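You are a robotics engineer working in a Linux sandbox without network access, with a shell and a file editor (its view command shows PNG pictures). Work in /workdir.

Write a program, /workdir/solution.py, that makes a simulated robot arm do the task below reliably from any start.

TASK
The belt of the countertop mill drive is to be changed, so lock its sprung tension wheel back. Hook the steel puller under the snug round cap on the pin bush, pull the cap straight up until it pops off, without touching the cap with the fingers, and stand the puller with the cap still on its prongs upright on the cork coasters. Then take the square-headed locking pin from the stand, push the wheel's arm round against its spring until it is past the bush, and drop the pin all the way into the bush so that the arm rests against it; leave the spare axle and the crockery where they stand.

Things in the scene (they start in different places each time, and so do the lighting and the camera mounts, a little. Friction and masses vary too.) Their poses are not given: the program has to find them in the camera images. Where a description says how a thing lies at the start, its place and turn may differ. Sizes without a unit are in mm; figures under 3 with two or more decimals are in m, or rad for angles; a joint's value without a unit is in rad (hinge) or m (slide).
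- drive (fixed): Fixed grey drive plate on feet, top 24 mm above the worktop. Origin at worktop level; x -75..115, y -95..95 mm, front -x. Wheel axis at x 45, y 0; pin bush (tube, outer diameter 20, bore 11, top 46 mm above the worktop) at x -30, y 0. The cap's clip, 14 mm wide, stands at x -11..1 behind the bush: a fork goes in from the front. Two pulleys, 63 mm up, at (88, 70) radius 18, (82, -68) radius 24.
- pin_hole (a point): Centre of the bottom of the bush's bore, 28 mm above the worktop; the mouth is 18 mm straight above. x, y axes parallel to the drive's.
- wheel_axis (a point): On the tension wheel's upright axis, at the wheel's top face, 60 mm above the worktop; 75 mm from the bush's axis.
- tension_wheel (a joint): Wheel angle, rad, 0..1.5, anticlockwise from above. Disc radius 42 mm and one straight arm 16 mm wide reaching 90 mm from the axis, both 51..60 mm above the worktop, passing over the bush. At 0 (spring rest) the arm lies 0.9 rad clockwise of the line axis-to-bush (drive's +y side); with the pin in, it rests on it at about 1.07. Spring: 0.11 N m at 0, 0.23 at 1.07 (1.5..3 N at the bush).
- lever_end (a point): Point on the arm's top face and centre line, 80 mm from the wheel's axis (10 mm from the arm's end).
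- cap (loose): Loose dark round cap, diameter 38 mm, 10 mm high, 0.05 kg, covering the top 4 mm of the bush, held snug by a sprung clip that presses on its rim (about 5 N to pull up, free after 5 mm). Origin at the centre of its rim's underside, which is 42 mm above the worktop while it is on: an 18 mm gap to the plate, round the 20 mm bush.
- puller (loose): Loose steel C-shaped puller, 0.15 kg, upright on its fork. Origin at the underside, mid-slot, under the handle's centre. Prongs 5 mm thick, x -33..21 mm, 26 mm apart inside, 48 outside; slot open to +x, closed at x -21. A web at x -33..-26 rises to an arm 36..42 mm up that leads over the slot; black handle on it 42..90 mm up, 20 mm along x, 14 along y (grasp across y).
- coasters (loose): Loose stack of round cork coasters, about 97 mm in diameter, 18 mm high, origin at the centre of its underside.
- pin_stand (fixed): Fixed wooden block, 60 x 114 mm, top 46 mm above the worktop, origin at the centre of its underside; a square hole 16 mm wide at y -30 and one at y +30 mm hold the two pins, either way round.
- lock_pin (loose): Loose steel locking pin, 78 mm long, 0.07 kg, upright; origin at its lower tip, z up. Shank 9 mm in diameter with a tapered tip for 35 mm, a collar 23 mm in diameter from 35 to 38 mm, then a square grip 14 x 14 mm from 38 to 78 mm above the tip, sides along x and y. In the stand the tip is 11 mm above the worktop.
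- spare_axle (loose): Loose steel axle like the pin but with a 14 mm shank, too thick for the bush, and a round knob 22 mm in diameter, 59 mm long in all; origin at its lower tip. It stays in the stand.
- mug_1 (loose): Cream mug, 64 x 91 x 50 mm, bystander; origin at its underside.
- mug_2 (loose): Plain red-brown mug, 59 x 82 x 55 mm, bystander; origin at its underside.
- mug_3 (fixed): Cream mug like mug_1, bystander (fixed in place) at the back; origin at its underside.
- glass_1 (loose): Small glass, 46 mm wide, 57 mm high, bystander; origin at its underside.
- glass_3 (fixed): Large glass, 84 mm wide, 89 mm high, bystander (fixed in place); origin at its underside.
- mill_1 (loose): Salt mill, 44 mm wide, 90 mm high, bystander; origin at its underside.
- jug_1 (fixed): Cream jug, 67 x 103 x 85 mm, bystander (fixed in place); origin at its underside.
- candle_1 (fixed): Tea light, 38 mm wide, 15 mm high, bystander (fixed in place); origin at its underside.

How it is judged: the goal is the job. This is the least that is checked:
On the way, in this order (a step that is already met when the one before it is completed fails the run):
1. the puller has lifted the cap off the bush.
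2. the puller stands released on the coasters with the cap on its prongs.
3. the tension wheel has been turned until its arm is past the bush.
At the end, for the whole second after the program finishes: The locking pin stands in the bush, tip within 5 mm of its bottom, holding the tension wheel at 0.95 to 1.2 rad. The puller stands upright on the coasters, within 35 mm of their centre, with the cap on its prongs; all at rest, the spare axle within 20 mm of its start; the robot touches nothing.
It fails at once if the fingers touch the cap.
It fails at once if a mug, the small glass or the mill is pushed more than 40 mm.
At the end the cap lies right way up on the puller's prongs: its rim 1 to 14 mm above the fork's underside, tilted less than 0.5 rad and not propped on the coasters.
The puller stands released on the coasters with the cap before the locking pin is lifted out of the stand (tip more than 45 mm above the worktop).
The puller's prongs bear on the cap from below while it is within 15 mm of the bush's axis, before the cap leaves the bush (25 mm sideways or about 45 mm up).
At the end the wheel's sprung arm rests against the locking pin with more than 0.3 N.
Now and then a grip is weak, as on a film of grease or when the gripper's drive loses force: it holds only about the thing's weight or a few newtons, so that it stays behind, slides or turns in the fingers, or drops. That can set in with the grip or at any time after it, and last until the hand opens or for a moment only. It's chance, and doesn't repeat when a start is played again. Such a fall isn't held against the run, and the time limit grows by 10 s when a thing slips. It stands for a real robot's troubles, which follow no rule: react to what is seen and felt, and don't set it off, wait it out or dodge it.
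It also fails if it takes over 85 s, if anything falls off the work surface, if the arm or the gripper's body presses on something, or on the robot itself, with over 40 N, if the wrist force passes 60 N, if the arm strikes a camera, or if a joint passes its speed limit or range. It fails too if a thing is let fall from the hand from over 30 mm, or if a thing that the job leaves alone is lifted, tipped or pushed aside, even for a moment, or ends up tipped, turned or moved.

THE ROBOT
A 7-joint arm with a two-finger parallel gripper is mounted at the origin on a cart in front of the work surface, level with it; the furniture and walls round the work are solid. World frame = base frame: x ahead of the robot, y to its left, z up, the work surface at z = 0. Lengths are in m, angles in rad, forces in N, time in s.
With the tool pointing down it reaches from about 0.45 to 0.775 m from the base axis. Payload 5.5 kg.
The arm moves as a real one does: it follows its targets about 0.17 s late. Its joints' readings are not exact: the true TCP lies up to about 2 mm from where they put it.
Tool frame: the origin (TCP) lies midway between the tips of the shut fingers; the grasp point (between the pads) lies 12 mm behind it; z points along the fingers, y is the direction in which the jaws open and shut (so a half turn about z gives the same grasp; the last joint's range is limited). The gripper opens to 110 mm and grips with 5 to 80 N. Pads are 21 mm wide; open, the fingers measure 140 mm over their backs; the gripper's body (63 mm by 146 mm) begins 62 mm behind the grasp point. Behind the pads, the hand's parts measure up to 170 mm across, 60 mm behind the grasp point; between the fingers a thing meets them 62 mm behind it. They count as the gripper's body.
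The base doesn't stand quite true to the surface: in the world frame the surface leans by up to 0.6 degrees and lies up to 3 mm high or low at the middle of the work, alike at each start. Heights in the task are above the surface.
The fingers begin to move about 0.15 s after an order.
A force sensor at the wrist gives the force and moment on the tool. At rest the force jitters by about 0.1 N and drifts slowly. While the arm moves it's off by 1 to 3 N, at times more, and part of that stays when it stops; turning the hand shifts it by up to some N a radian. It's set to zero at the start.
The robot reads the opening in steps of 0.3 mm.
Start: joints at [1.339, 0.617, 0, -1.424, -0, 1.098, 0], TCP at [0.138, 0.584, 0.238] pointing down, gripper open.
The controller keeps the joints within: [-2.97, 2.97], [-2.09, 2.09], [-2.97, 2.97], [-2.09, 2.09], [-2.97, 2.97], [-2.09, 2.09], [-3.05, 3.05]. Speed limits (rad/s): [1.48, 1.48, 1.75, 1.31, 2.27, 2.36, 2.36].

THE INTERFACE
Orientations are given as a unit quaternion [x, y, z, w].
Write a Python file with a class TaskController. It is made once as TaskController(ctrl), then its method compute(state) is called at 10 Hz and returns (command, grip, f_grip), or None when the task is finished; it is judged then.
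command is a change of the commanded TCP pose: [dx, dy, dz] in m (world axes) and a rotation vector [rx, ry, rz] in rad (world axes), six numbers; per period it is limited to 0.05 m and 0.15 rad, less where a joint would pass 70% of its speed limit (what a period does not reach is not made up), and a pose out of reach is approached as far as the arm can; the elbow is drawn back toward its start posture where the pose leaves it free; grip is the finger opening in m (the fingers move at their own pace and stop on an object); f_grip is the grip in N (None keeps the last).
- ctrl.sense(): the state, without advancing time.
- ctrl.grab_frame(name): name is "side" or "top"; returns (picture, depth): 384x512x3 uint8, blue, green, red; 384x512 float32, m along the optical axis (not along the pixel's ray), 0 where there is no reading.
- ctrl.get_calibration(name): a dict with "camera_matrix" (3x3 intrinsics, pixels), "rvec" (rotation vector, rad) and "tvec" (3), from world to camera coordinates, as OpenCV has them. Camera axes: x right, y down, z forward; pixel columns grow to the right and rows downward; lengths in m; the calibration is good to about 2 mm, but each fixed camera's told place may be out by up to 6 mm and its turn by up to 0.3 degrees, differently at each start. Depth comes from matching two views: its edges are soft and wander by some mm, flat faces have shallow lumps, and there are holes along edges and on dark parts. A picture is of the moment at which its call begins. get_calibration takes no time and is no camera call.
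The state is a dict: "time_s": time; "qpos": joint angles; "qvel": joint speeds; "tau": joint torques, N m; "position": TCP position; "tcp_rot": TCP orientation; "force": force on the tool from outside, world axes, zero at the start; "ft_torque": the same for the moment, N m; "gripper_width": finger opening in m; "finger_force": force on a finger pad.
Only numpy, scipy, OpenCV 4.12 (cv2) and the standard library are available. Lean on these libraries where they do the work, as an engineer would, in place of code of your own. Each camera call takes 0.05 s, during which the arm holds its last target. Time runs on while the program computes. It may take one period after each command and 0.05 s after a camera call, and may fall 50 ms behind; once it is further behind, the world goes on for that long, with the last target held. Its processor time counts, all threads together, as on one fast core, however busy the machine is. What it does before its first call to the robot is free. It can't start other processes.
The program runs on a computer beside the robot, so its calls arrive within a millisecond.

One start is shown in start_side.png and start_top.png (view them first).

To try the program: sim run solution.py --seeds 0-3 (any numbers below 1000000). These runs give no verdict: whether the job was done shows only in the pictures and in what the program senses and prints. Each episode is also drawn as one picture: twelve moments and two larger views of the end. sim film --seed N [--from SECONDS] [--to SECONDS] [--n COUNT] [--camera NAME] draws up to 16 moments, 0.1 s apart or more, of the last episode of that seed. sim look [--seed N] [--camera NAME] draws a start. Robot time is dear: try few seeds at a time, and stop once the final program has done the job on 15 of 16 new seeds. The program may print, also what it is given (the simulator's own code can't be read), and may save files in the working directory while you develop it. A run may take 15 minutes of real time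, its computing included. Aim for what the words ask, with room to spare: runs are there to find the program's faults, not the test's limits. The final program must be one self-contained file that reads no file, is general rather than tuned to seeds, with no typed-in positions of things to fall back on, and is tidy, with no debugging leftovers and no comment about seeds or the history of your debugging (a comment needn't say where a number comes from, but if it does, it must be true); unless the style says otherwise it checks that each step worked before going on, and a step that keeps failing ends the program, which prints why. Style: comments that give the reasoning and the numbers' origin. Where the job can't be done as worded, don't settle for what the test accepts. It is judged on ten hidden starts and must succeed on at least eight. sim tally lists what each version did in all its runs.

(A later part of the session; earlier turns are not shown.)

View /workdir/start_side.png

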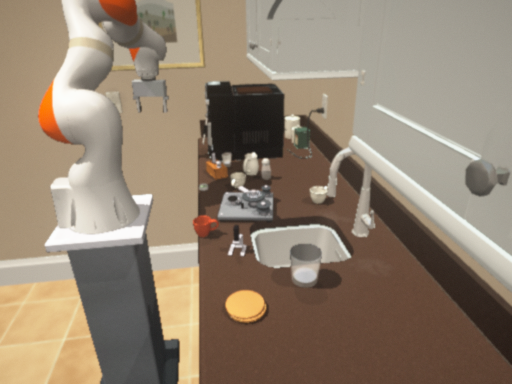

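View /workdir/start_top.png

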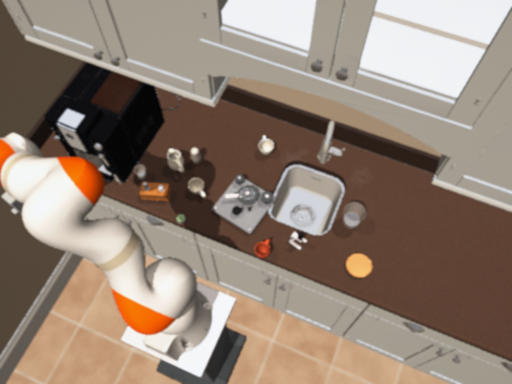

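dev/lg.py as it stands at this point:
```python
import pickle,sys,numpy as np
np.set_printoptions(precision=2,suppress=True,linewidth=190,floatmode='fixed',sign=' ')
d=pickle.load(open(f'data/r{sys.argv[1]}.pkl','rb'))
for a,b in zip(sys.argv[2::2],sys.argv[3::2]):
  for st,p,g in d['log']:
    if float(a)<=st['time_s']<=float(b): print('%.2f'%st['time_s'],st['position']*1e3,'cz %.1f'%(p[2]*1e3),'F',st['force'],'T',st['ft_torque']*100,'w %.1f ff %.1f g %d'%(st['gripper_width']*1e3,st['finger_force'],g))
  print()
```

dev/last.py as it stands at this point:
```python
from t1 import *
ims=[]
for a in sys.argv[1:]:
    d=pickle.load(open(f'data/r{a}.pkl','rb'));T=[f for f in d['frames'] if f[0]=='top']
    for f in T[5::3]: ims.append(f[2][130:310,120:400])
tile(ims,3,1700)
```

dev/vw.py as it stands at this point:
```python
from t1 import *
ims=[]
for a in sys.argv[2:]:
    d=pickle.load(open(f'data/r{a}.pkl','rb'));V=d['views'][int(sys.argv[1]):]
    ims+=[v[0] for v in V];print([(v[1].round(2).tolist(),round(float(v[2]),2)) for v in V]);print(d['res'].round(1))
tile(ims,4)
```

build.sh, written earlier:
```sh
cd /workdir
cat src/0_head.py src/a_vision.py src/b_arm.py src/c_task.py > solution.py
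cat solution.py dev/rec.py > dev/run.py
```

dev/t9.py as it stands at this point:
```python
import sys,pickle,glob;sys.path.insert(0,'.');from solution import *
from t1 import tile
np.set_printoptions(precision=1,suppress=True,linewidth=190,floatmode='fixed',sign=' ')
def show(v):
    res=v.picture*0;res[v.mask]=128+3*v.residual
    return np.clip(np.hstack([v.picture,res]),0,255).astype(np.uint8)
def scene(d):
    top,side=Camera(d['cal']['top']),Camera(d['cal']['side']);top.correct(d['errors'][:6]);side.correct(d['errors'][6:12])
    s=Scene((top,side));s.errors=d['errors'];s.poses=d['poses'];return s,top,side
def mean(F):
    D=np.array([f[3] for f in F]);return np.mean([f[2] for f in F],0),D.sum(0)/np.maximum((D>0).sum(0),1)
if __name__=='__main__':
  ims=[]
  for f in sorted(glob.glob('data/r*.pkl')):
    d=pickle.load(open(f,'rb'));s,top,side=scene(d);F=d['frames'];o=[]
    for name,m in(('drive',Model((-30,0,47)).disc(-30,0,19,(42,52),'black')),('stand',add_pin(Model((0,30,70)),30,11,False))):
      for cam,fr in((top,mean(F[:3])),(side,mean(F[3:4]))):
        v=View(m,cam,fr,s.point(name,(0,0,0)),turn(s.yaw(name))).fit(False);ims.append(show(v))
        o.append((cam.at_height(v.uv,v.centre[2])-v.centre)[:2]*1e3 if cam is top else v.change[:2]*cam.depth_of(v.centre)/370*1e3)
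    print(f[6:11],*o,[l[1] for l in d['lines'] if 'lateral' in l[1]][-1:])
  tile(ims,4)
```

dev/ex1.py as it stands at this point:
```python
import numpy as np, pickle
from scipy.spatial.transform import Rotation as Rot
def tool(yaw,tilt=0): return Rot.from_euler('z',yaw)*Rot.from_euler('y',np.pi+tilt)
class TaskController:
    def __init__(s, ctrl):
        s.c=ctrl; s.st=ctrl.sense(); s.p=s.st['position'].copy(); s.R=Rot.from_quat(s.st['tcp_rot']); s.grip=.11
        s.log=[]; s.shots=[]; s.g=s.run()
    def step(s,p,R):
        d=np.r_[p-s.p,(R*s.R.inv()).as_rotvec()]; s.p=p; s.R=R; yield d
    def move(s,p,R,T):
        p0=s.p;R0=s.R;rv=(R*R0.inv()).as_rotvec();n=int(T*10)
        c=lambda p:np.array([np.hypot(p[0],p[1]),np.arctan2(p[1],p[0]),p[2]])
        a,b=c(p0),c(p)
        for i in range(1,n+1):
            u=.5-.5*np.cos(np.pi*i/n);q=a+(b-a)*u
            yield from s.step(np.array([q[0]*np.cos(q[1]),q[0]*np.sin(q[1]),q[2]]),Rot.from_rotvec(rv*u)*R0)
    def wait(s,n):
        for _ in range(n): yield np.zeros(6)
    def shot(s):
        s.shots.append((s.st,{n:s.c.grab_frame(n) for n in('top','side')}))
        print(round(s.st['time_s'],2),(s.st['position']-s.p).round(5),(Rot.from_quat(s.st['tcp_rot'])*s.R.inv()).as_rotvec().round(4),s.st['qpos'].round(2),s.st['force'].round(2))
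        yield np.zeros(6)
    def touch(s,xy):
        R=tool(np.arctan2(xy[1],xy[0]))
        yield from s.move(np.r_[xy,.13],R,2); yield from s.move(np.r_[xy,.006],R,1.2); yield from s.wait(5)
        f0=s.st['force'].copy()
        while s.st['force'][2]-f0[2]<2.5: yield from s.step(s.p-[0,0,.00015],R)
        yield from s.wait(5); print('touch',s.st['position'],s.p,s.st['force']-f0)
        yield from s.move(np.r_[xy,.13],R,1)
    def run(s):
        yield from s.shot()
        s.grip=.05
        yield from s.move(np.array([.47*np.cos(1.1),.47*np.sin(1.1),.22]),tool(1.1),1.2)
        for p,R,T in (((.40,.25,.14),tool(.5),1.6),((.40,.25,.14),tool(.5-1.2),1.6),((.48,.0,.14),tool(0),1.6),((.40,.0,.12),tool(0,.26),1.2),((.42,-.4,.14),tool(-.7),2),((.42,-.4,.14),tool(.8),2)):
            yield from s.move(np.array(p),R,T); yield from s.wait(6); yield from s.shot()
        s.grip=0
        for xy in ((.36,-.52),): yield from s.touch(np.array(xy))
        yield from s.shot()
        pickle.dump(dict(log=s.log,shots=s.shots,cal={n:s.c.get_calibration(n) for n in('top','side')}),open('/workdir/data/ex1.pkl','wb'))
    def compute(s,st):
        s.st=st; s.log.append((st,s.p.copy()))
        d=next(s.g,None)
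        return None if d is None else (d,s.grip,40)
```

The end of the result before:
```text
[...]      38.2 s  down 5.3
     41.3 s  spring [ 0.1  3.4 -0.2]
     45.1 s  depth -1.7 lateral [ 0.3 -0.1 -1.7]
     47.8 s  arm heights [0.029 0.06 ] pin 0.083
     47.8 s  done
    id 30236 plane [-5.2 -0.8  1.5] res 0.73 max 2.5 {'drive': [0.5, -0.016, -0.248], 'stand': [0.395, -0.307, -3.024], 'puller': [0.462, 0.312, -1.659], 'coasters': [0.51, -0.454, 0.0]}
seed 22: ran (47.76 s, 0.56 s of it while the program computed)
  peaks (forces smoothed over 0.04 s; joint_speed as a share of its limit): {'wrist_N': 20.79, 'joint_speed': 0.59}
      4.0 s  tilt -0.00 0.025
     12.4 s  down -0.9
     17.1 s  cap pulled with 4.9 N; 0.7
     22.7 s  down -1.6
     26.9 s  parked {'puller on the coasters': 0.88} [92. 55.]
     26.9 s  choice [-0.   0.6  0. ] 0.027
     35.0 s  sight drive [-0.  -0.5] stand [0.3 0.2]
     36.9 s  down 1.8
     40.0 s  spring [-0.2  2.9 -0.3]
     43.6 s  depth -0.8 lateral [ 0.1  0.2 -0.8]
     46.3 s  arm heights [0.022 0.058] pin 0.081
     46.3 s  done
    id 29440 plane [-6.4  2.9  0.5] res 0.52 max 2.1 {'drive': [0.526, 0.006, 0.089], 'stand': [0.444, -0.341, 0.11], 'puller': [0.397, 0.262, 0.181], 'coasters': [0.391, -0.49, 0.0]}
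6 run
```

```bash
cd /workdir; python3 dev/lg.py 27878 7.6 14.6 | cut -c1-130; sim film --seed 20 --from 8 --to 18 --n 12 --camera side; python3 dev/last.py 27878
```

View /workdir/pics/g.png

```text
7.63 [ 386.55 -304.93   92.55] cz 78.8 F [ 0.15 -1.41 -0.18] T [-7.25 15.94 -0.01] w 40.0 ff 0.0 g 12
7.73 [ 386.51 -304.96   84.05] cz 69.6 F [-0.49 -1.06  0.46] T [-6.80 16.68 -0.94] w 40.0 ff 0.0 g 12
7.83 [ 386.49 -304.96   75.11] cz 60.4 F [-0.21 -0.37  0.29] T [-6.59 17.34 -0.11] w 40.0 ff 0.0 g 12
7.93 [ 386.47 -304.93   66.29] cz 54.3 F [-0.88 -0.96 -0.37] T [-6.97 16.71 -0.00] w 40.0 ff 0.0 g 12
8.03 [ 386.46 -304.88   59.08] cz 51.3 F [-0.33 -0.86 -0.51] T [-7.14 16.83 -0.64] w 40.0 ff 0.0 g 12
8.13 [ 386.44 -304.84   54.42] cz 51.3 F [-0.32 -0.87 -0.39] T [-7.57 16.95 -0.18] w 40.0 ff 0.0 g 12
8.23 [ 386.49 -304.83   52.35] cz 51.3 F [-0.40 -1.15 -0.01] T [-7.05 17.13 -0.69] w 40.0 ff 0.0 g 12
8.33 [ 386.47 -304.79   51.59] cz 51.3 F [-0.58 -1.08  0.08] T [-6.80 16.55 -0.84] w 40.0 ff 0.0 g 12
8.43 [ 386.47 -304.85   51.36] cz 51.3 F [-0.66 -1.02 -0.08] T [-6.17 16.38 -0.67] w 40.0 ff 0.0 g 12
8.53 [ 386.49 -304.83   51.29] cz 51.3 F [-0.51 -1.16 -0.43] T [-6.32 16.19 -0.24] w 40.0 ff 0.0 g 12
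8.63 [ 386.54 -304.81   51.29] cz 51.3 F [-0.40 -1.25  0.14] T [-7.11 15.28 -1.46] w 30.9 ff 0.0 g 12
8.73 [ 386.47 -304.79   51.24] cz 51.3 F [-0.66 -0.99 -1.56] T [-8.23 23.39 -0.91] w 14.0 ff 12.0 g 12
8.83 [ 386.48 -304.76   51.21] cz 51.3 F [-0.39 -0.94 -1.57] T [-8.18 19.83 -1.46] w 14.0 ff 12.0 g 12
8.93 [ 386.51 -304.81   51.24] cz 51.3 F [-0.49 -1.14 -1.55] T [-8.67 19.71 -1.10] w 14.0 ff 20.0 g 20
9.03 [ 386.50 -304.78   51.23] cz 51.3 F [-0.69 -1.30 -1.62] T [-8.85 20.14 -1.15] w 14.0 ff 20.0 g 20
9.13 [ 386.56 -304.79   51.24] cz 51.3 F [-0.44 -1.27 -1.61] T [-8.15 20.80 -1.43] w 14.0 ff 20.0 g 20
9.23 [ 386.45 -304.72   51.72] cz 57.1 F [-0.49 -0.97 -2.58] T [-7.55 22.36 -1.08] w 14.0 ff 20.0 g 20
9.33 [ 386.47 -304.71   55.39] cz 68.7 F [-0.37 -1.00 -2.46] T [-7.56 20.53 -1.59] w 14.0 ff 20.0 g 20
9.43 [ 386.50 -304.73   63.87] cz 86.0 F [-0.75 -1.12 -2.63] T [-7.59 21.37 -0.32] w 14.0 ff 20.0 g 20
9.53 [ 386.70 -304.63   77.39] cz 104.0 F [-0.03 -2.42 -2.18] T [-11.16  21.24  -1.13] w 14.0 ff 20.0 g 20
9.63 [ 386.95 -303.27   93.73] cz 122.0 F [-0.84 -1.38 -1.77] T [-12.09  21.08  -1.87] w 14.0 ff 20.0 g 20
9.73 [ 387.36 -299.98  111.20] cz 139.9 F [-0.52 -1.68 -1.16] T [-12.84  21.23  -2.02] w 14.0 ff 20.0 g 20
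9.83 [ 387.77 -294.49  128.45] cz 152.1 F [-0.60 -1.39 -0.40] T [-14.20  19.39  -1.06] w 14.0 ff 20.0 g 20
9.93 [ 388.28 -286.70  142.70] cz 158.5 F [-0.13 -1.42 -0.64] T [-14.70  18.69  -1.46] w 14.0 ff 20.0 g 20
10.03 [ 388.78 -276.61  152.11] cz 159.1 F [ 0.24 -1.63 -0.19] T [-16.59  16.85  -1.96] w 14.0 ff 20.0 g 20
10.13 [ 389.49 -264.31  156.49] cz 159.1 F [-0.55 -1.54 -1.38] T [-17.16  16.64  -2.52] w 14.0 ff 20.0 g 20
10.23 [ 390.26 -250.90  158.09] cz 159.1 F [-0.17 -2.11 -1.44] T [-17.52  14.78  -2.34] w 14.0 ff 20.0 g 20
10.33 [ 391.14 -237.01  158.63] cz 159.1 F [ 0.80 -2.39 -0.98] T [-18.65  11.66  -2.33] w 14.0 ff 20.0 g 20
10.43 [ 392.08 -222.96  158.83] cz 159.1 F [ 0.03 -1.43 -0.49] T [-19.95   9.66  -2.48] w 14.0 ff 20.0 g 20
10.53 [ 392.97 -208.81  158.88] cz 159.1 F [ 0.89 -2.22 -2.15] T [-20.43   6.83  -2.56] w 14.0 ff 20.0 g 20
10.63 [ 393.89 -194.72  158.92] cz 159.1 F [-0.65 -0.88 -1.62] T [-22.21   3.77  -1.50] w 14.0 ff 20.0 g 20
10.73 [ 394.83 -180.60  158.94] cz 159.1 F [ 0.83 -1.81 -0.91] T [-21.39   1.33  -2.49] w 14.0 ff 20.0 g 20
10.83 [ 395.77 -166.48  158.96] cz 159.1 F [ 0.44 -0.82 -1.32] T [-20.86  -0.72  -2.57] w 14.0 ff 20.0 g 20
10.93 [ 396.70 -152.33  158.96] cz 159.1 F [ 0.68 -0.82 -1.59] T [-20.01  -3.65  -2.47] w 14.0 ff 20.0 g 20
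11.03 [ 397.61 -138.24  158.97] cz 159.1 F [ 1.35 -2.02 -2.30] T [-21.20  -6.34  -3.24] w 14.0 ff 20.0 g 20
11.13 [ 398.51 -124.14  158.96] cz 159.1 F [ 0.21 -0.47 -2.37] T [-17.90  -9.17  -1.96] w 14.0 ff 20.0 g 20
11.23 [ 399.41 -110.03  158.96] cz 159.1 F [ 0.37 -0.52 -1.33] T [-16.21 -11.24  -2.53] w 14.0 ff 20.0 g 20
11.33 [400.33 -95.94 158.98] cz 159.1 F [ 0.10 -0.67 -0.95] T [-13.97 -13.23  -1.60] w 14.0 ff 20.0 g 20
11.43 [401.22 -81.79 158.95] cz 159.1 F [ 1.28 -1.91 -1.35] T [-13.49 -13.62  -1.97] w 14.0 ff 20.0 g 20
11.53 [402.14 -67.80 158.70] cz 156.1 F [ 0.84 -1.55 -0.83] T [ -8.39 -15.75  -2.21] w 14.0 ff 20.0 g 20
11.63 [403.03 -54.59 157.10] cz 153.1 F [ 1.24 -0.28 -1.40] T [ -4.78 -16.82  -2.04] w 14.0 ff 20.0 g 20
11.73 [403.70 -42.99 154.59] cz 150.1 F [ 0.66 -0.22 -1.53] T [ -1.13 -17.55  -1.43] w 14.0 ff 20.0 g 20
11.83 [404.31 -33.46 151.82] cz 147.2 F [ 0.83  1.24 -1.93] T [ -0.22 -17.67  -2.34] w 14.0 ff 20.0 g 20
11.93 [404.77 -26.18 148.96] cz 144.2 F [ 0.88  1.16 -2.12] T [  1.45 -17.77  -1.44] w 14.0 ff 20.0 g 20
12.03 [405.06 -21.23 145.99] cz 141.2 F [ 0.79 -0.19 -1.20] T [  2.85 -18.52  -1.75] w 14.0 ff 20.0 g 20
12.13 [405.18 -18.53 143.28] cz 141.2 F [ 1.27  0.11 -1.82] T [  2.12 -18.14  -2.16] w 14.0 ff 20.0 g 20
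12.23 [405.24 -17.41 141.95] cz 141.2 F [ 0.57 -0.09 -1.78] T [  0.56 -17.42  -1.16] w 14.0 ff 20.0 g 20
12.33 [405.32 -17.05 141.47] cz 141.2 F [ 0.65 -0.36 -1.32] T [ -0.72 -17.22  -2.12] w 14.0 ff 20.0 g 20
12.43 [405.29 -16.87 141.28] cz 141.2 F [ 0.58 -0.13 -1.55] T [ -0.67 -17.60  -1.45] w 14.0 ff 20.0 g 20
12.53 [405.26 -16.86 141.22] cz 141.2 F [ 0.92 -0.16 -1.51] T [ -0.83 -17.65  -1.69] w 14.0 ff 12.0 g 12
12.63 [405.29 -16.87 141.20] cz 141.2 F [ 0.30 -0.32 -1.36] T [ -0.37 -17.15  -2.22] w 14.0 ff 12.0 g 12
12.73 [405.32 -16.84 140.74] cz 136.2 F [ 0.42 -0.75 -1.01] T [ -1.31 -17.35  -1.04] w 14.0 ff 12.0 g 12
12.83 [405.39 -16.87 138.08] cz 131.2 F [ 0.91 -0.55 -1.44] T [ -1.29 -17.20  -1.85] w 14.0 ff 12.0 g 12
12.93 [405.35 -16.86 133.86] cz 126.2 F [ 0.81 -0.36 -1.05] T [ -1.23 -17.96  -2.49] w 14.0 ff 12.0 g 12
13.03 [405.34 -16.85 129.16] cz 121.2 F [ 0.64  0.26 -1.35] T [ -0.92 -18.08  -2.23] w 14.0 ff 12.0 g 12
13.13 [405.32 -16.85 124.24] cz 116.2 F [ 0.01  0.21 -1.97] T [ -0.98 -17.96  -0.95] w 14.0 ff 12.0 g 12
13.23 [405.34 -16.85 119.27] cz 111.2 F [ 0.83 -0.23 -1.23] T [ -1.01 -18.29  -2.33] w 14.0 ff 12.0 g 12
13.33 [405.32 -16.85 114.27] cz 106.2 F [ 0.59 -0.42 -1.34] T [ -1.21 -17.24  -1.49] w 14.0 ff 12.0 g 12
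13.43 [405.36 -16.83 109.31] cz 101.2 F [ 0.79 -1.14 -0.93] T [ -0.83 -18.04  -2.02] w 14.0 ff 12.0 g 12
13.53 [405.33 -16.87 104.29] cz 96.2 F [ 0.74 -0.35 -1.31] T [ -0.90 -18.16  -1.08] w 14.0 ff 12.0 g 12
13.63 [405.15 -16.88  99.40] cz 91.2 F [-5.63 -0.81 15.81] T [   3.19  126.77    3.80] w 14.0 ff 12.0 g 12
13.73 [404.50 -16.93  95.62] cz 99.4 F [-10.55  -1.34  18.42] T [   6.17  233.67    2.14] w 14.0 ff 12.0 g 12
13.83 [404.55 -16.90  96.89] cz 99.5 F [-3.30  0.28  0.41] T [ 12.12  90.28   0.02] w 14.0 ff 12.0 g 12
13.93 [404.36 -16.92  98.25] cz 96.9 F [-1.65 -0.66  0.28] T [-9.35 33.25 -2.65] w 14.0 ff 12.0 g 12
14.03 [404.25 -16.93  97.73] cz 96.9 F [-2.57 -1.27  3.96] T [-13.20  51.56  -2.46] w 14.0 ff 12.0 g 12
14.13 [404.47 -16.91  97.24] cz 96.9 F [ 0.92 -0.03 -0.09] T [ -1.23 -14.71  -1.54] w 23.2 ff 0.0 g 12
14.23 [404.48 -16.87  96.99] cz 96.9 F [ 0.76 -0.22 -0.37] T [ -1.74 -14.07  -2.73] w 38.0 ff 0.0 g 12
14.33 [404.53 -16.91  96.94] cz 96.9 F [ 0.95 -0.16 -0.31] T [ -0.33 -14.31  -1.48] w 39.8 ff 0.0 g 12
14.43 [404.52 -16.87  96.90] cz 96.9 F [ 0.74 -0.09 -0.20] T [ -0.78 -13.79  -1.83] w 40.0 ff 0.0 g 12
14.53 [404.48 -16.94  97.79] cz 106.8 F [ 0.45  0.14 -1.81] T [ -1.14 -15.21  -0.95] w 40.0 ff 0.0 g 12

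picture: /workdir/pics/part_1_20.png
```

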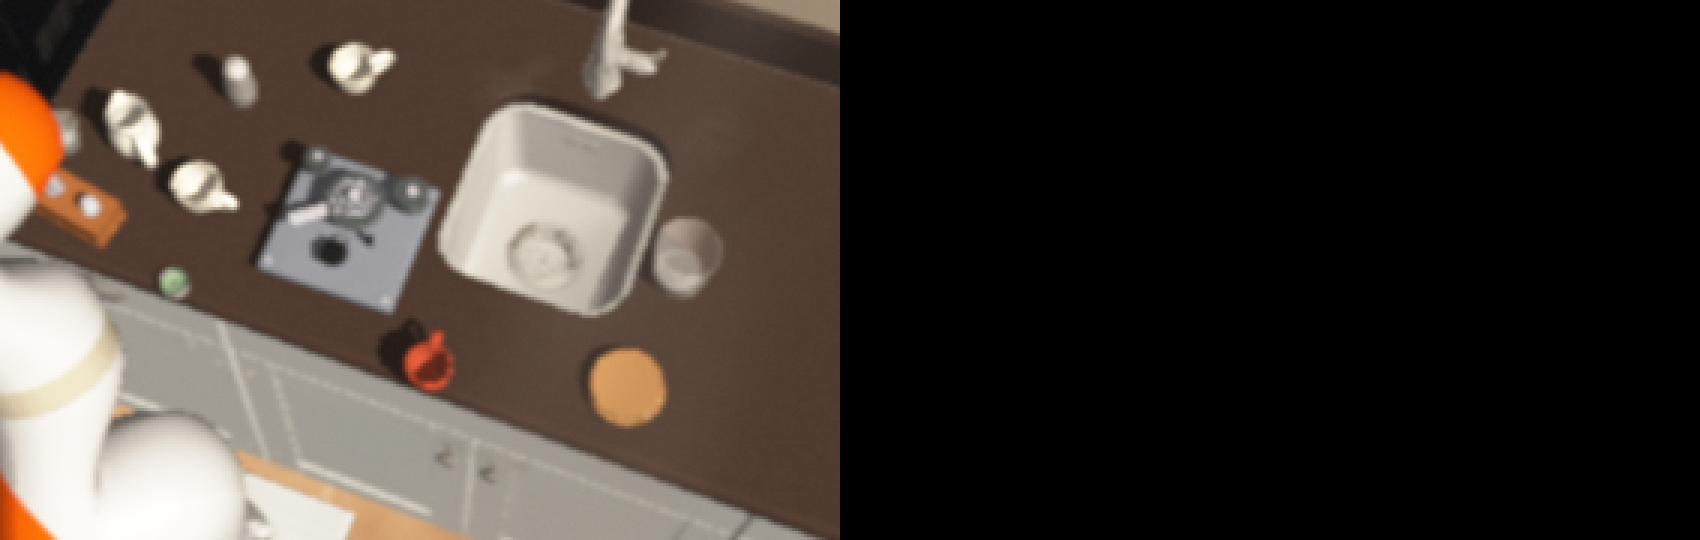

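View /workdir/pics/part_1_20.png

```bash
cd /workdir; python3 dev/vw.py 0 27878
```

View /workdir/pics/g.png

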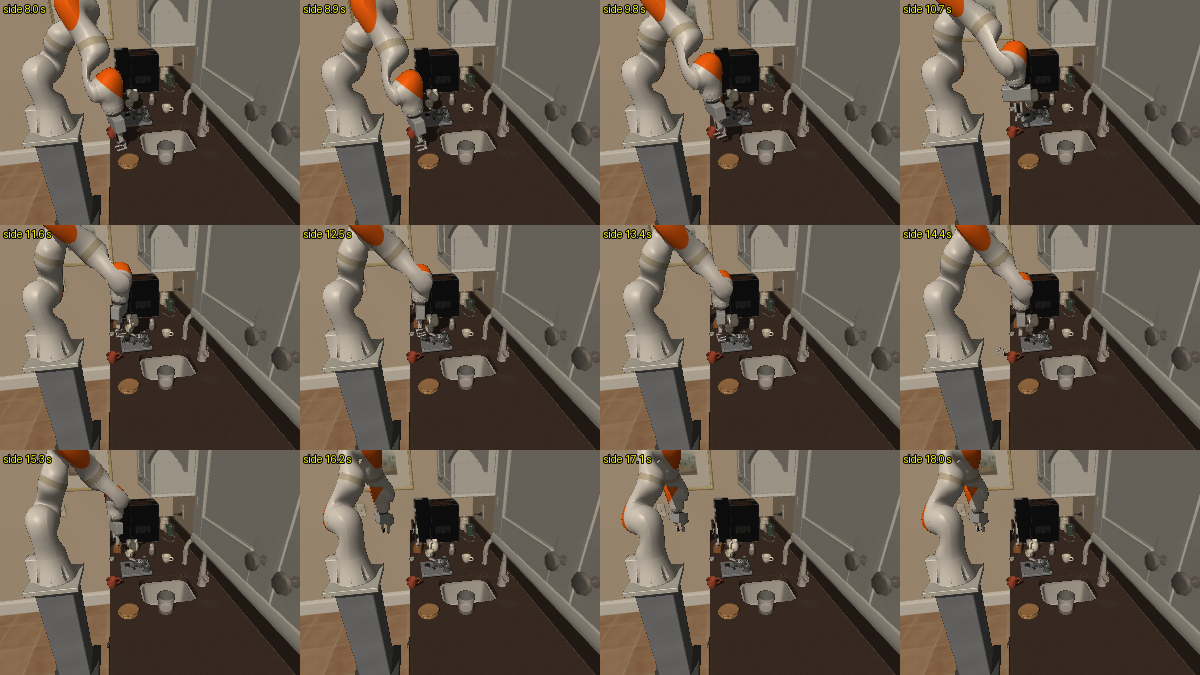

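```text
[([0.25, -0.39, -0.0], 0.2), ([-0.01, -0.05, 0.0], 0.2), ([-1.13, -0.16, -0.17], 0.15), ([-0.0, 0.03, 0.0], 0.15), ([-0.97, 0.04, -0.17], 0.28), ([-0.02, -0.01, -0.0], 0.28), ([0.34, -0.64, 0.04], 0.5), ([0.0, -0.02, 0.02], 0.52), ([0.04, -0.78, 0.0], 0.11), ([0.0, -0.02, 0.0], 0.11), ([0.83, 0.46, 0.0], 0.23), ([0.01, -0.06, -0.0], 0.22), ([-0.26, -0.07, 0.01], 0.24), ([-0.01, 0.03, 0.0], 0.24), ([0.21, -0.55, 0.01], 0.51), ([0.01, 0.01, 0.0], 0.52), ([-0.06, -0.48, 0.0], 0.23), ([0.01, -0.0, 0.0], 0.23), ([-0.16, 0.65, 0.0], 0.25), ([-0.14, 0.9, 0.0], 0.35), ([-0.08, 1.08, 0.0], 0.23), ([-0.05, 0.99, 0.0], 0.23), ([-0.54, 0.08, 0.0], 0.47), ([-0.34, 0.21, 0.0], 0.45), ([0.48, 0.03, 0.0], 0.54)]
[-0.5  0.4 -0.1  0.6  0.4  0.2 -0.5 -0.8  0.2 -0.9  0.4  0.9 -0.6  0.   0.9  0.   0.8  0.1 -0.1  0.  -0.6 -0.1 -0.1  0.9  0.1 -0.7 -0.9 -1.1 -0.   0.1  0.2 -0.1 -0.2
  0.3  0.3 -0.2  0.1  0.2 -0.1  0.4  0.   0.1 -0.4  0.2  0.6  0.3 -0.5  0.2  0.4 -0.2  0.4 -0.1  0. ]
```

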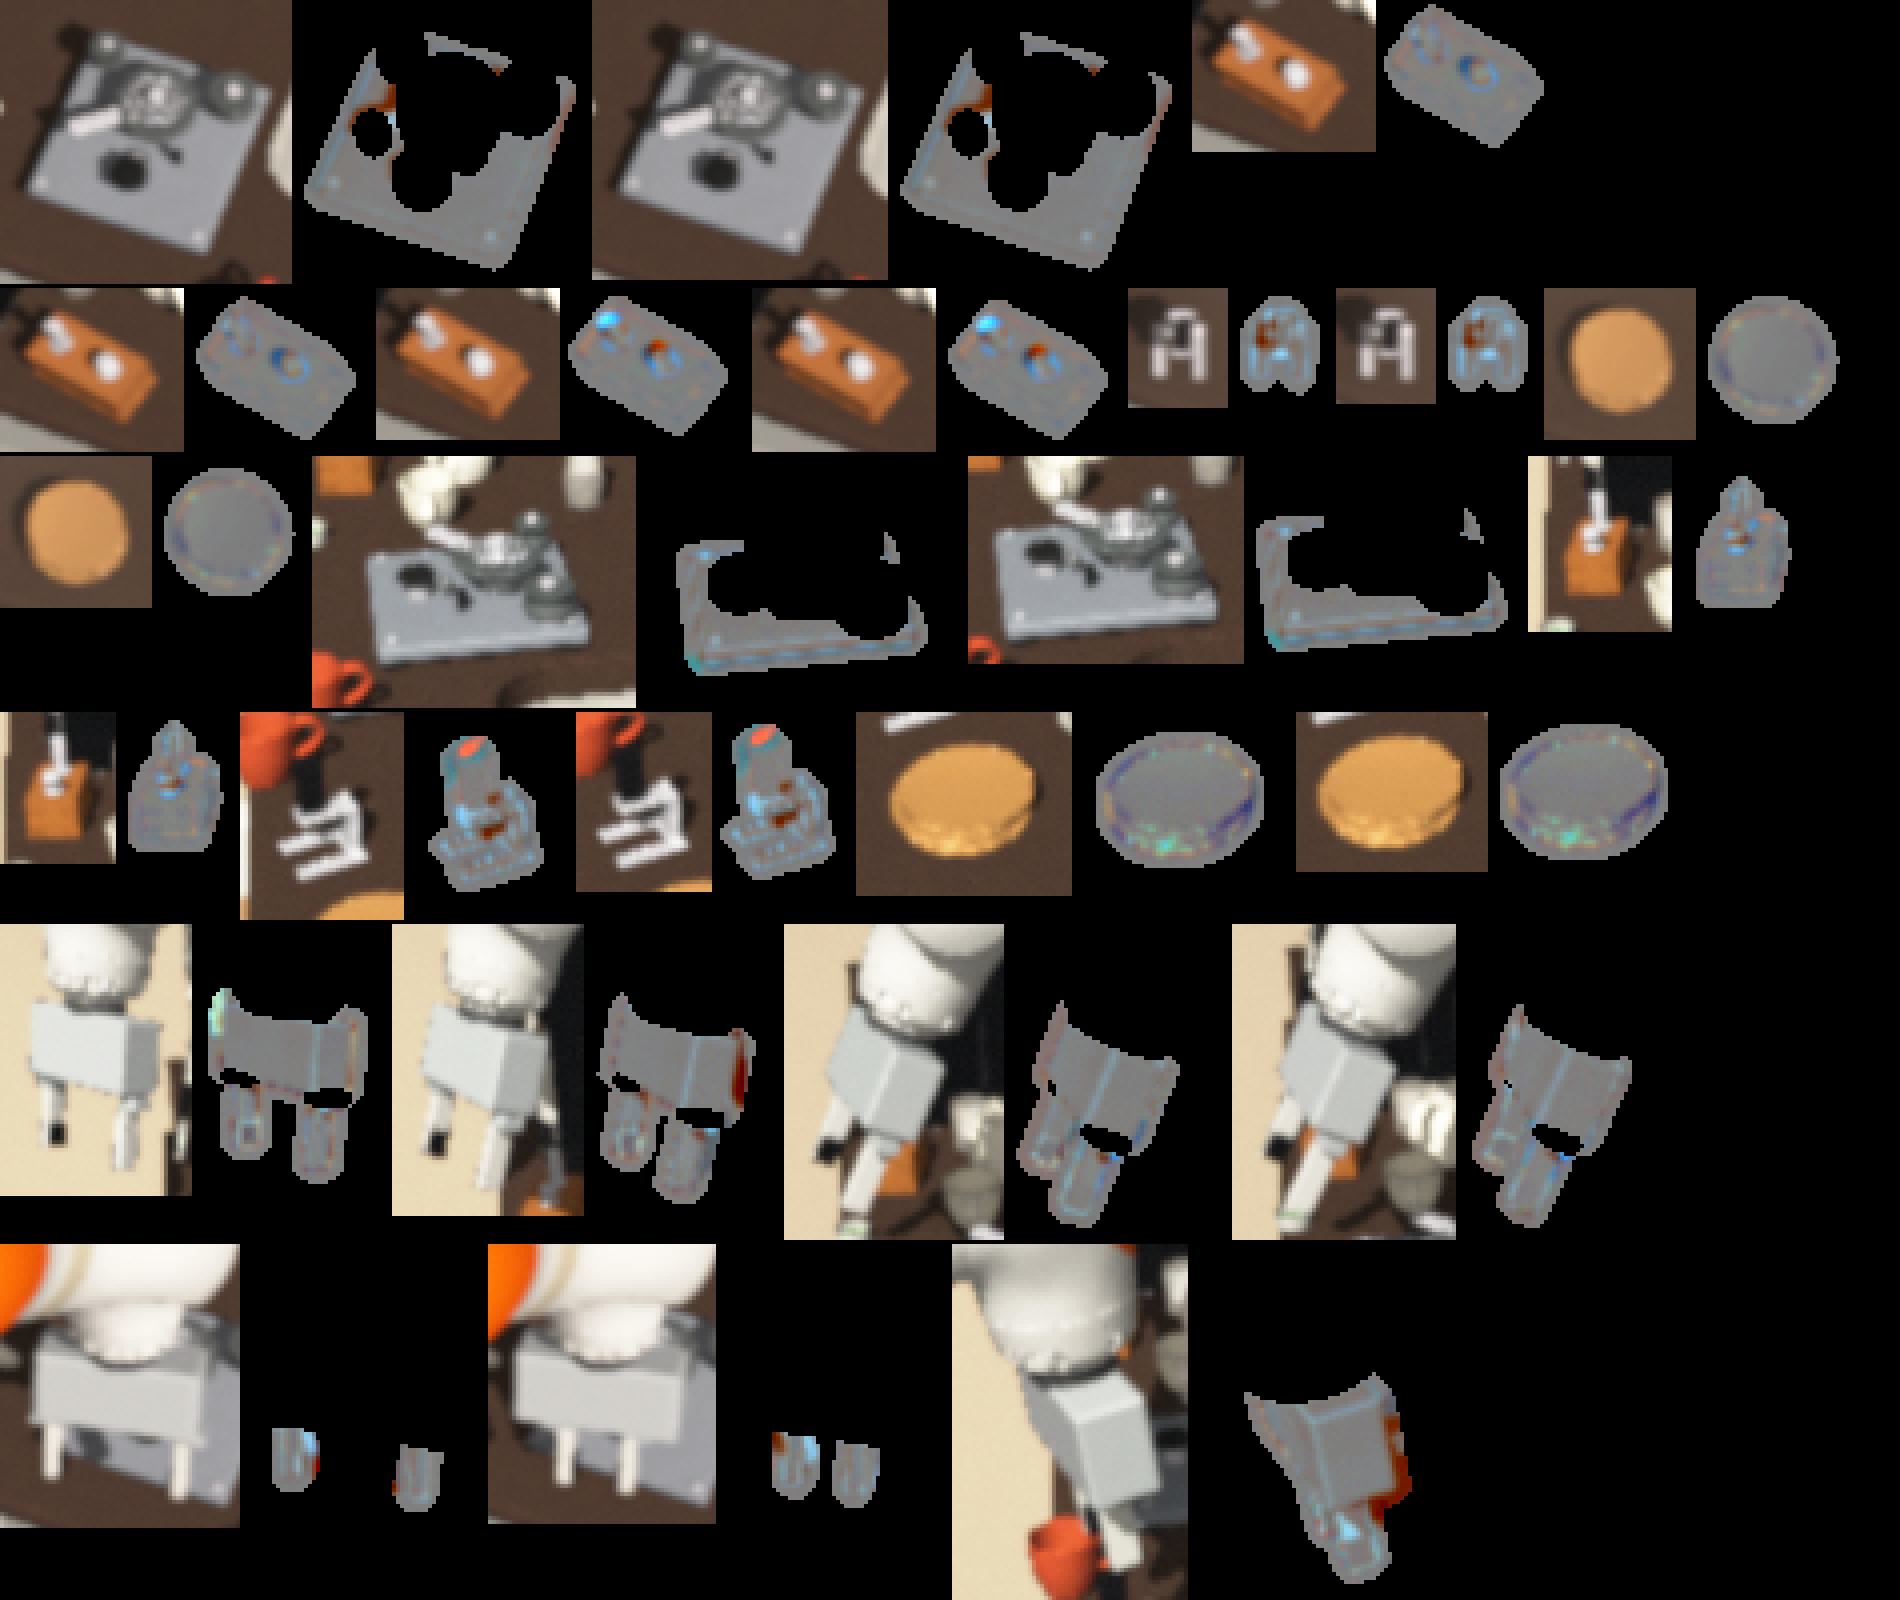

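```bash
cd /workdir; cat > dev/com.py <<'E'
import pickle,glob,numpy as np
o=[]
for f in glob.glob('data/r*.pkl'):
    d=pickle.load(open(f,'rb'));L=d['log'];T=[t for t,l in d['lines'] if l.startswith('down')];P=[t for t,l in d['lines'] if l.startswith('parked')]
    if not P: continue
    t=max(x for x in T if x<P[0]);g=lambda a,b,k:np.mean([s[k] for s,p,_ in L if t+a<s['time_s']<t+b],0)
    p=[p for s,p,_ in L if s['time_s']>t][0];dT=g(-1.2,-.35,'ft_torque')-g(.25,.65,'ft_torque');dF=g(-1.2,-.35,'force')-g(.25,.65,'force')
    r=np.array([dT[1],-dT[0]])/2.0;o.append([(r@[np.cos(p[3]),np.sin(p[3])]+.188*np.sin(p[4]))*1e3,dF[2]])
print(np.round(o,1).T,np.median(o,0))
E
python3 dev/com.py
python3 - <<'E'
s=open('dev/ex1.py').read()
s=s[:s.index("    def run(s)")]+'''    def run(s):
        yield from s.move(np.array([.47*np.cos(1.1),.47*np.sin(1.1),.22]),tool(1.1+1.2),1.6)
        for y in (2.9,3.14):
            yield from s.move(np.array([.47*np.cos(1.1),.47*np.sin(1.1),.22]),tool(1.1+y),2.2 if y<3 else .6)
            for _ in range(3 if y>3 else 1): yield from s.wait(12); yield from s.shot()
'''+s[s.index("    def compute"):]
open('dev/ex3.py','w').write(s)
E
sim run dev/ex3.py --seeds 0
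```

```text
[[ -7.3  -4.5 -10.1  -7.  -10.1  -4.5  -4.8  -6.9 -10.8  -4.4 -11.    1.
   -6.6  -4.1 -13.4  -7.3 -13.   -6.9 -10.8  -3.  -10.3]
 [ -2.   -1.4  -1.8  -1.5  -1.8  -1.7  -1.3  -1.7  -1.9  -1.7  -1.8  -1.4
   -1.5  -1.3  -2.3  -1.7  -2.   -1.9  -1.   -1.9  -1.7]] [-6.99141689 -1.69576589]
seed 0: ran (11.3 s)
  peaks (forces smoothed over 0.04 s; joint_speed as a share of its limit): {'wrist_N': 0.77, 'joint_speed': 0.47}
  printed:
    5.0 [ 2.e-05 -3.e-05 -1.e-05] [ 0.0001 -0.0001  0.    ] [ 0.89  0.39  0.26 -1.86 -0.12  0.91 -2.8 ] [-0.97 -1.14 -0.05]
    7.0 [-2.e-05 -3.e-05 -4.e-05] [0.0001 0.0001 0.    ] [ 0.85  0.39  0.31 -1.86 -0.15  0.91 -3.01] [-0.56 -1.06 -0.24]
    8.4 [-3.e-05 -1.e-05 -0.e+00] [0.0001 0.     0.0001] [ 0.85  0.39  0.31 -1.86 -0.15  0.91 -3.01] [-0.49 -1.54 -0.33]
    9.8 [-4.e-05 -3.e-05 -3.e-05] [0.0001 0.0001 0.0001] [ 0.85  0.39  0.31 -1.86 -0.15  0.91 -3.01] [-0.49 -1.21 -0.41]
seed 0 drawn, picture: /workdir/pics/film_47_0.png
1 run
```

```bash
cd /workdir; cat dev/build.sh; cat dev/rec.py; cat -n src/b_arm.py
```

```bash
cd /workdir; cat -n src/c_task.py
```

```bash
cd /workdir; cat -n src/a_vision.py
```

```text
cd /workdir
cat src/0_head.py src/a_vision.py src/b_arm.py src/c_task.py > solution.py
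cat solution.py dev/rec.py > dev/run.py


import pickle, os, time
_Base = TaskController
_views = []
_fit = View.fit
def _logfit(self, *a, **k):
    _fit(self, *a, **k)
    res = self.picture * 0; res[self.mask] = 128 + 3 * self.residual
    _views.append((np.clip(np.hstack([self.picture, res]), 0, 255).astype(np.uint8), self.change.copy(), self.cost))
    return self
View.fit = _logfit
class _Ctrl:
    def __init__(s, c): s.c = c; s.frames = []
    def __getattr__(s, n): return getattr(s.c, n)
    def grab_frame(s, n):
        st = s.c.sense(); f = s.c.grab_frame(n); s.frames.append((n, st, f[0], f[1].astype(np.float32))); return f
class TaskController(_Base):
    def __init__(s, ctrl):
        s.log = []; s.rc = _Ctrl(ctrl); s.lines = []; super().__init__(s.rc)
        s.id = '%05d' % int(abs(ctrl.get_calibration('top')['tvec'][0]) * 1e5)
    def say(s, t): s.lines.append((s.arm.state['time_s'], t)); super().say(t)
    def dump(s):
        sc = s.scene
        print('id', s.id, 'plane', (sc.errors[12:] * 1e3).round(1), 'res', np.round(np.sqrt(np.mean(sc.res[15:] ** 2)), 2), 'max', np.round(abs(sc.res).max(), 1), {k: v.round(3).tolist() for k, v in sc.poses.items()})
        pickle.dump(dict(log=s.log, views=_views, lines=s.lines, res=sc.res, errors=sc.errors, poses=sc.poses, cal={n: s.rc.get_calibration(n) for n in ('top', 'side')}, frames=s.rc.frames[:40]), open(f'/workdir/data/r{s.id}.pkl', 'wb'))
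    def compute(s, st):
        s.log.append((st, s.arm.pose.copy(), s.arm.grip_force))
        if s.arm.holding and len(s.log) > 4 and st['finger_force'] < .9 * min(l[2] for l in s.log[-4:]):
            if st['time_s'] - getattr(s, 'lw', 0) > .5: s.say('**** weak %.1f w %.1f z %.0f' % (st['finger_force'], st['gripper_width'] * 1e3, st['position'][2] * 1e3))
            s.lw = st['time_s']
        try: r = super().compute(st)
        except Exception:
            s.dump(); raise
        if r is None: s.dump()
        return r
     1	
     2	
     3	# ---------------------------------------------------------------- motion
     4	
     5	PERIOD = 0.1
     6	FLIP = Rot.from_euler("y", np.pi)  # between the tool frame and hand_model's
     7	WRIST = 0.2835                     # TCP to the wrist's centre, from the start posture
     8	LOOSE, GENTLE, MEDIUM, FIRM = 5.0, 12.0, 20.0, 50.0
     9	WRIST_NEAREST = 0.422              # the elbow's limit keeps the wrist 0.412 from the base axis
    10	JOINT_SPEEDS = np.array([1.48, 1.48, 1.75, 1.31, 2.27, 2.36, 2.36])
    11	JOINT_AXES = np.array([(0, 0, 1), (0, 1, 0), (0, 0, 1), (0, -1, 0), (0, 0, 1), (0, 1, 0), (0, 0, 1)], float)
    12	LINKS = (0.36, 0, 0.42, 0, 0.40, 0, WRIST)  # a KUKA iiwa 14's; they reproduce the reported TCP
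    13	
    14	
    15	def jacobian(joints):
    16	    rotation, point, axes, points = np.eye(3), np.zeros(3), [], []
    17	    for axis, link, angle in zip(JOINT_AXES, LINKS, joints):
    18	        axes.append(rotation @ axis)
    19	        points.append(point)
    20	        rotation = rotation @ cv2.Rodrigues(axis * angle)[0]
    21	        point = point + link * rotation[:, 2]
    22	    return np.vstack([np.cross(axes, point - np.array(points)).T, np.transpose(axes)])
    23	
    24	
    25	def wrist_xy(pose):
    26	    return pose[:2] + WRIST * np.sin(pose[4]) * np.array([np.cos(pose[3]), np.sin(pose[3])])
    27	
    28	
    29	def bearing(point):
    30	    return np.arctan2(point[1], point[0])
    31	
    32	
    33	def raised(pose, dz):
    34	    return pose + [0, 0, dz, 0, 0]
    35	
    36	
    37	class Arm:
    38	    """Moves the hand. Motions are generators that yield one command a period.
    39	
    40	    A pose is x, y, z of the TCP, the hand's heading (the jaws close across it) and its tilt (the
    41	    wrist leans toward the heading). The last joint is near zero when the heading points away
    42	    from the base, and headings are not wrapped, so that it never crosses its limit.
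    43	    """
    44	
    45	    def __init__(self, state):
    46	        self.state = state
    47	        self.rotation = Rot.from_quat(state["tcp_rot"]) * FLIP
    48	        self.pose = np.r_[state["position"], self.rotation.as_euler("ZYX")[:2]]
    49	        self.opening = state["gripper_width"]
    50	        self.grip_force = 20.0
    51	        self.holding = None  # name of the thing in the fingers
    52	
    53	    @property
    54	    def force(self):
    55	        return self.state["force"]
    56	
    57	    @property
    58	    def slack(self):
    59	        return self.state["finger_force"] < 0.6 * min(self.grip_force, MEDIUM)
    60	
    61	    def step(self, pose):
    62	        rotation = turn(*pose[3:])
    63	        command = np.r_[pose[:3] - self.pose[:3], (rotation * self.rotation.inv()).as_rotvec()]
    64	        self.pose, self.rotation = np.array(pose), rotation
    65	        yield command
    66	        if self.holding and self.state["gripper_width"] < 0.010:  # both grips are 14 mm wide
    67	            name, self.holding = self.holding, None
    68	            yield from self.halt()
    69	            raise Setback(f"the {name} has slipped out of the fingers")
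    70	
    71	    def halt(self):
    72	        """Stop where the hand is now, not at the target that runs ahead of it."""
    73	        yield from self.step(np.r_[self.state["position"], self.pose[3:]])
    74	
    75	    def wait(self, seconds):
    76	        for _ in range(round(seconds / PERIOD)):
    77	            yield from self.step(self.pose)
    78	
    79	    def line(self, waypoints):
    80	        """Poses along straight lines through the waypoints, bent outward where they'd be out of reach."""
    81	        corners = np.vstack([self.pose, *waypoints])
    82	        path = np.vstack([np.linspace(a, b, 20, endpoint=False) for a, b in zip(corners, corners[1:])] + [corners[-1]])
    83	        for pose in path[1:]:
    84	            wrist = wrist_xy(pose)
    85	            pose[:2] += wrist * max(0, WRIST_NEAREST / np.hypot(*wrist) - 1)
    86	        return path
    87	
    88	    def plan(self, waypoints, speed, ease):
    89	        """One pose a period along that line."""
    90	        path = self.line(waypoints)
    91	        # The controller cuts a command that passes 70 % of a joint's speed limit or 0.15 rad a
    92	        # period, and what it cuts is lost. So follow the joints along the path as it would (by
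    93	        # the pseudo-inverse), and leave room for its pull on the elbow.
    94	        rotations = Rot.from_euler("ZY", path[:, 3:])
    95	        twists = np.c_[np.diff(path[:, :3], axis=0), (rotations[1:] * rotations[:-1].inv()).as_rotvec()]
    96	        joints, times = np.array(self.state["qpos"]), []
    97	        for twist in twists:
    98	            change = np.linalg.lstsq(jacobian(joints), twist, rcond=None)[0]
    99	            joints += change
   100	            times.append(max(np.linalg.norm(twist[:3]) / speed, np.linalg.norm(twist[3:]) / 1.4,
   101	                             np.max(abs(change) / JOINT_SPEEDS) / 0.6) + 1e-6)
   102	        clock = np.r_[0, np.cumsum(times)]
   103	        ticks = np.linspace(0, clock[-1], int(clock[-1] / PERIOD) + 2)
   104	        path = np.stack([np.interp(ticks, clock, column) for column in path.T], 1)
   105	        # A moving average over `ease` periods rounds the corners and softens start and stop.
   106	        path = np.pad(path, ((ease - 1, ease - 1), (0, 0)), "edge")
   107	        return np.lib.stride_tricks.sliding_window_view(path, ease, axis=0).mean(-1)[1:]
   108	
   109	    def move(self, *waypoints, speed=0.4, ease=4, limit=12.0):
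   110	        """Follow the waypoints; a change of force above `limit` means that something is in the way."""
   111	        before = self.force
   112	        for pose in self.plan(waypoints, speed, ease):
   113	            yield from self.step(pose)
   114	            if np.linalg.norm(self.force - before) > limit:
   115	                yield from self.halt()
   116	                raise Blocked("something is in the hand's way")
   117	
   118	    def settle(self):
   119	        """Wait until the hand has arrived, and make up anything the controller has cut off."""
   120	        for _ in range(3):
   121	            yield from self.wait(0.2)
   122	            for _ in range(8):
   123	                last = self.state["position"]
   124	                yield from self.step(self.pose)
   125	                if np.linalg.norm(self.state["position"] - last) < 0.4 * MM:
   126	                    break
   127	            actual = Rot.from_quat(self.state["tcp_rot"]) * FLIP
   128	            if (np.linalg.norm(self.state["position"] - self.pose[:3]) < 0.6 * MM
   129	                    and (actual * self.rotation.inv()).magnitude() < 0.01):
   130	                return
   131	            goal = self.pose
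   132	            yaw, tilt, _ = actual.as_euler("ZYX")
   133	            self.pose, self.rotation = np.r_[self.state["position"], goal[3] + wrap(yaw - goal[3]), tilt], actual
   134	            yield from self.move(goal, ease=2)
   135	        raise Setback("the arm does not reach its target")
   136	
   137	    def steady_force(self, periods=2):
   138	        readings = [self.force]
   139	        for _ in range(periods):
   140	            yield from self.step(self.pose)
   141	            readings.append(self.force)
   142	        return np.mean(readings, 0)
   143	
   144	    def feel_down(self, slow_from, lowest, speed=0.05, into_hole=False):
   145	        """Go down until the held thing is stopped from below; returns the height of that, or None.
   146	
   147	        The arm is stiff (about 50 N/mm), so the expected contact is met at 5 mm/s, and the grip
   148	        must be light enough to give way at an earlier one. The hand yields to forces from the side.
   149	        """
   150	        before = yield from self.steady_force()
   151	        while self.pose[2] > lowest:
   152	            push = self.force - before
   153	            aside = np.hypot(*push[:2]) + 1e-9
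   154	            # A taper on a hole's rim pushes about as much sideways as up; a flat stop doesn't.
   155	            if push[2] > 2.5 + into_hole * min(1.5 * aside, 7):
   156	                height = self.state["position"][2]
   157	                yield from self.halt()
   158	                return height
   159	            give = into_hole * push[:2] / aside * np.clip(0.15 * (aside - 1), 0, 0.4) * MM
   160	            drop = np.clip(self.pose[2] - slow_from, 0.004 * PERIOD, speed * PERIOD) * (0.3 if push[2] > 2.5 else 1)
   161	            yield from self.step(self.pose + np.r_[give, -drop, 0, 0])
   162	        return None
   163	
   164	    def jaws(self, opening, force):
   165	        self.opening, self.grip_force = opening, force
   166	        yield from self.wait(0.3)
   167	        for _ in range(10):
   168	            last = self.state["gripper_width"]
   169	            yield from self.step(self.pose)
   170	            if abs(self.state["gripper_width"] - last) < 0.5 * MM:
   171	                break
```

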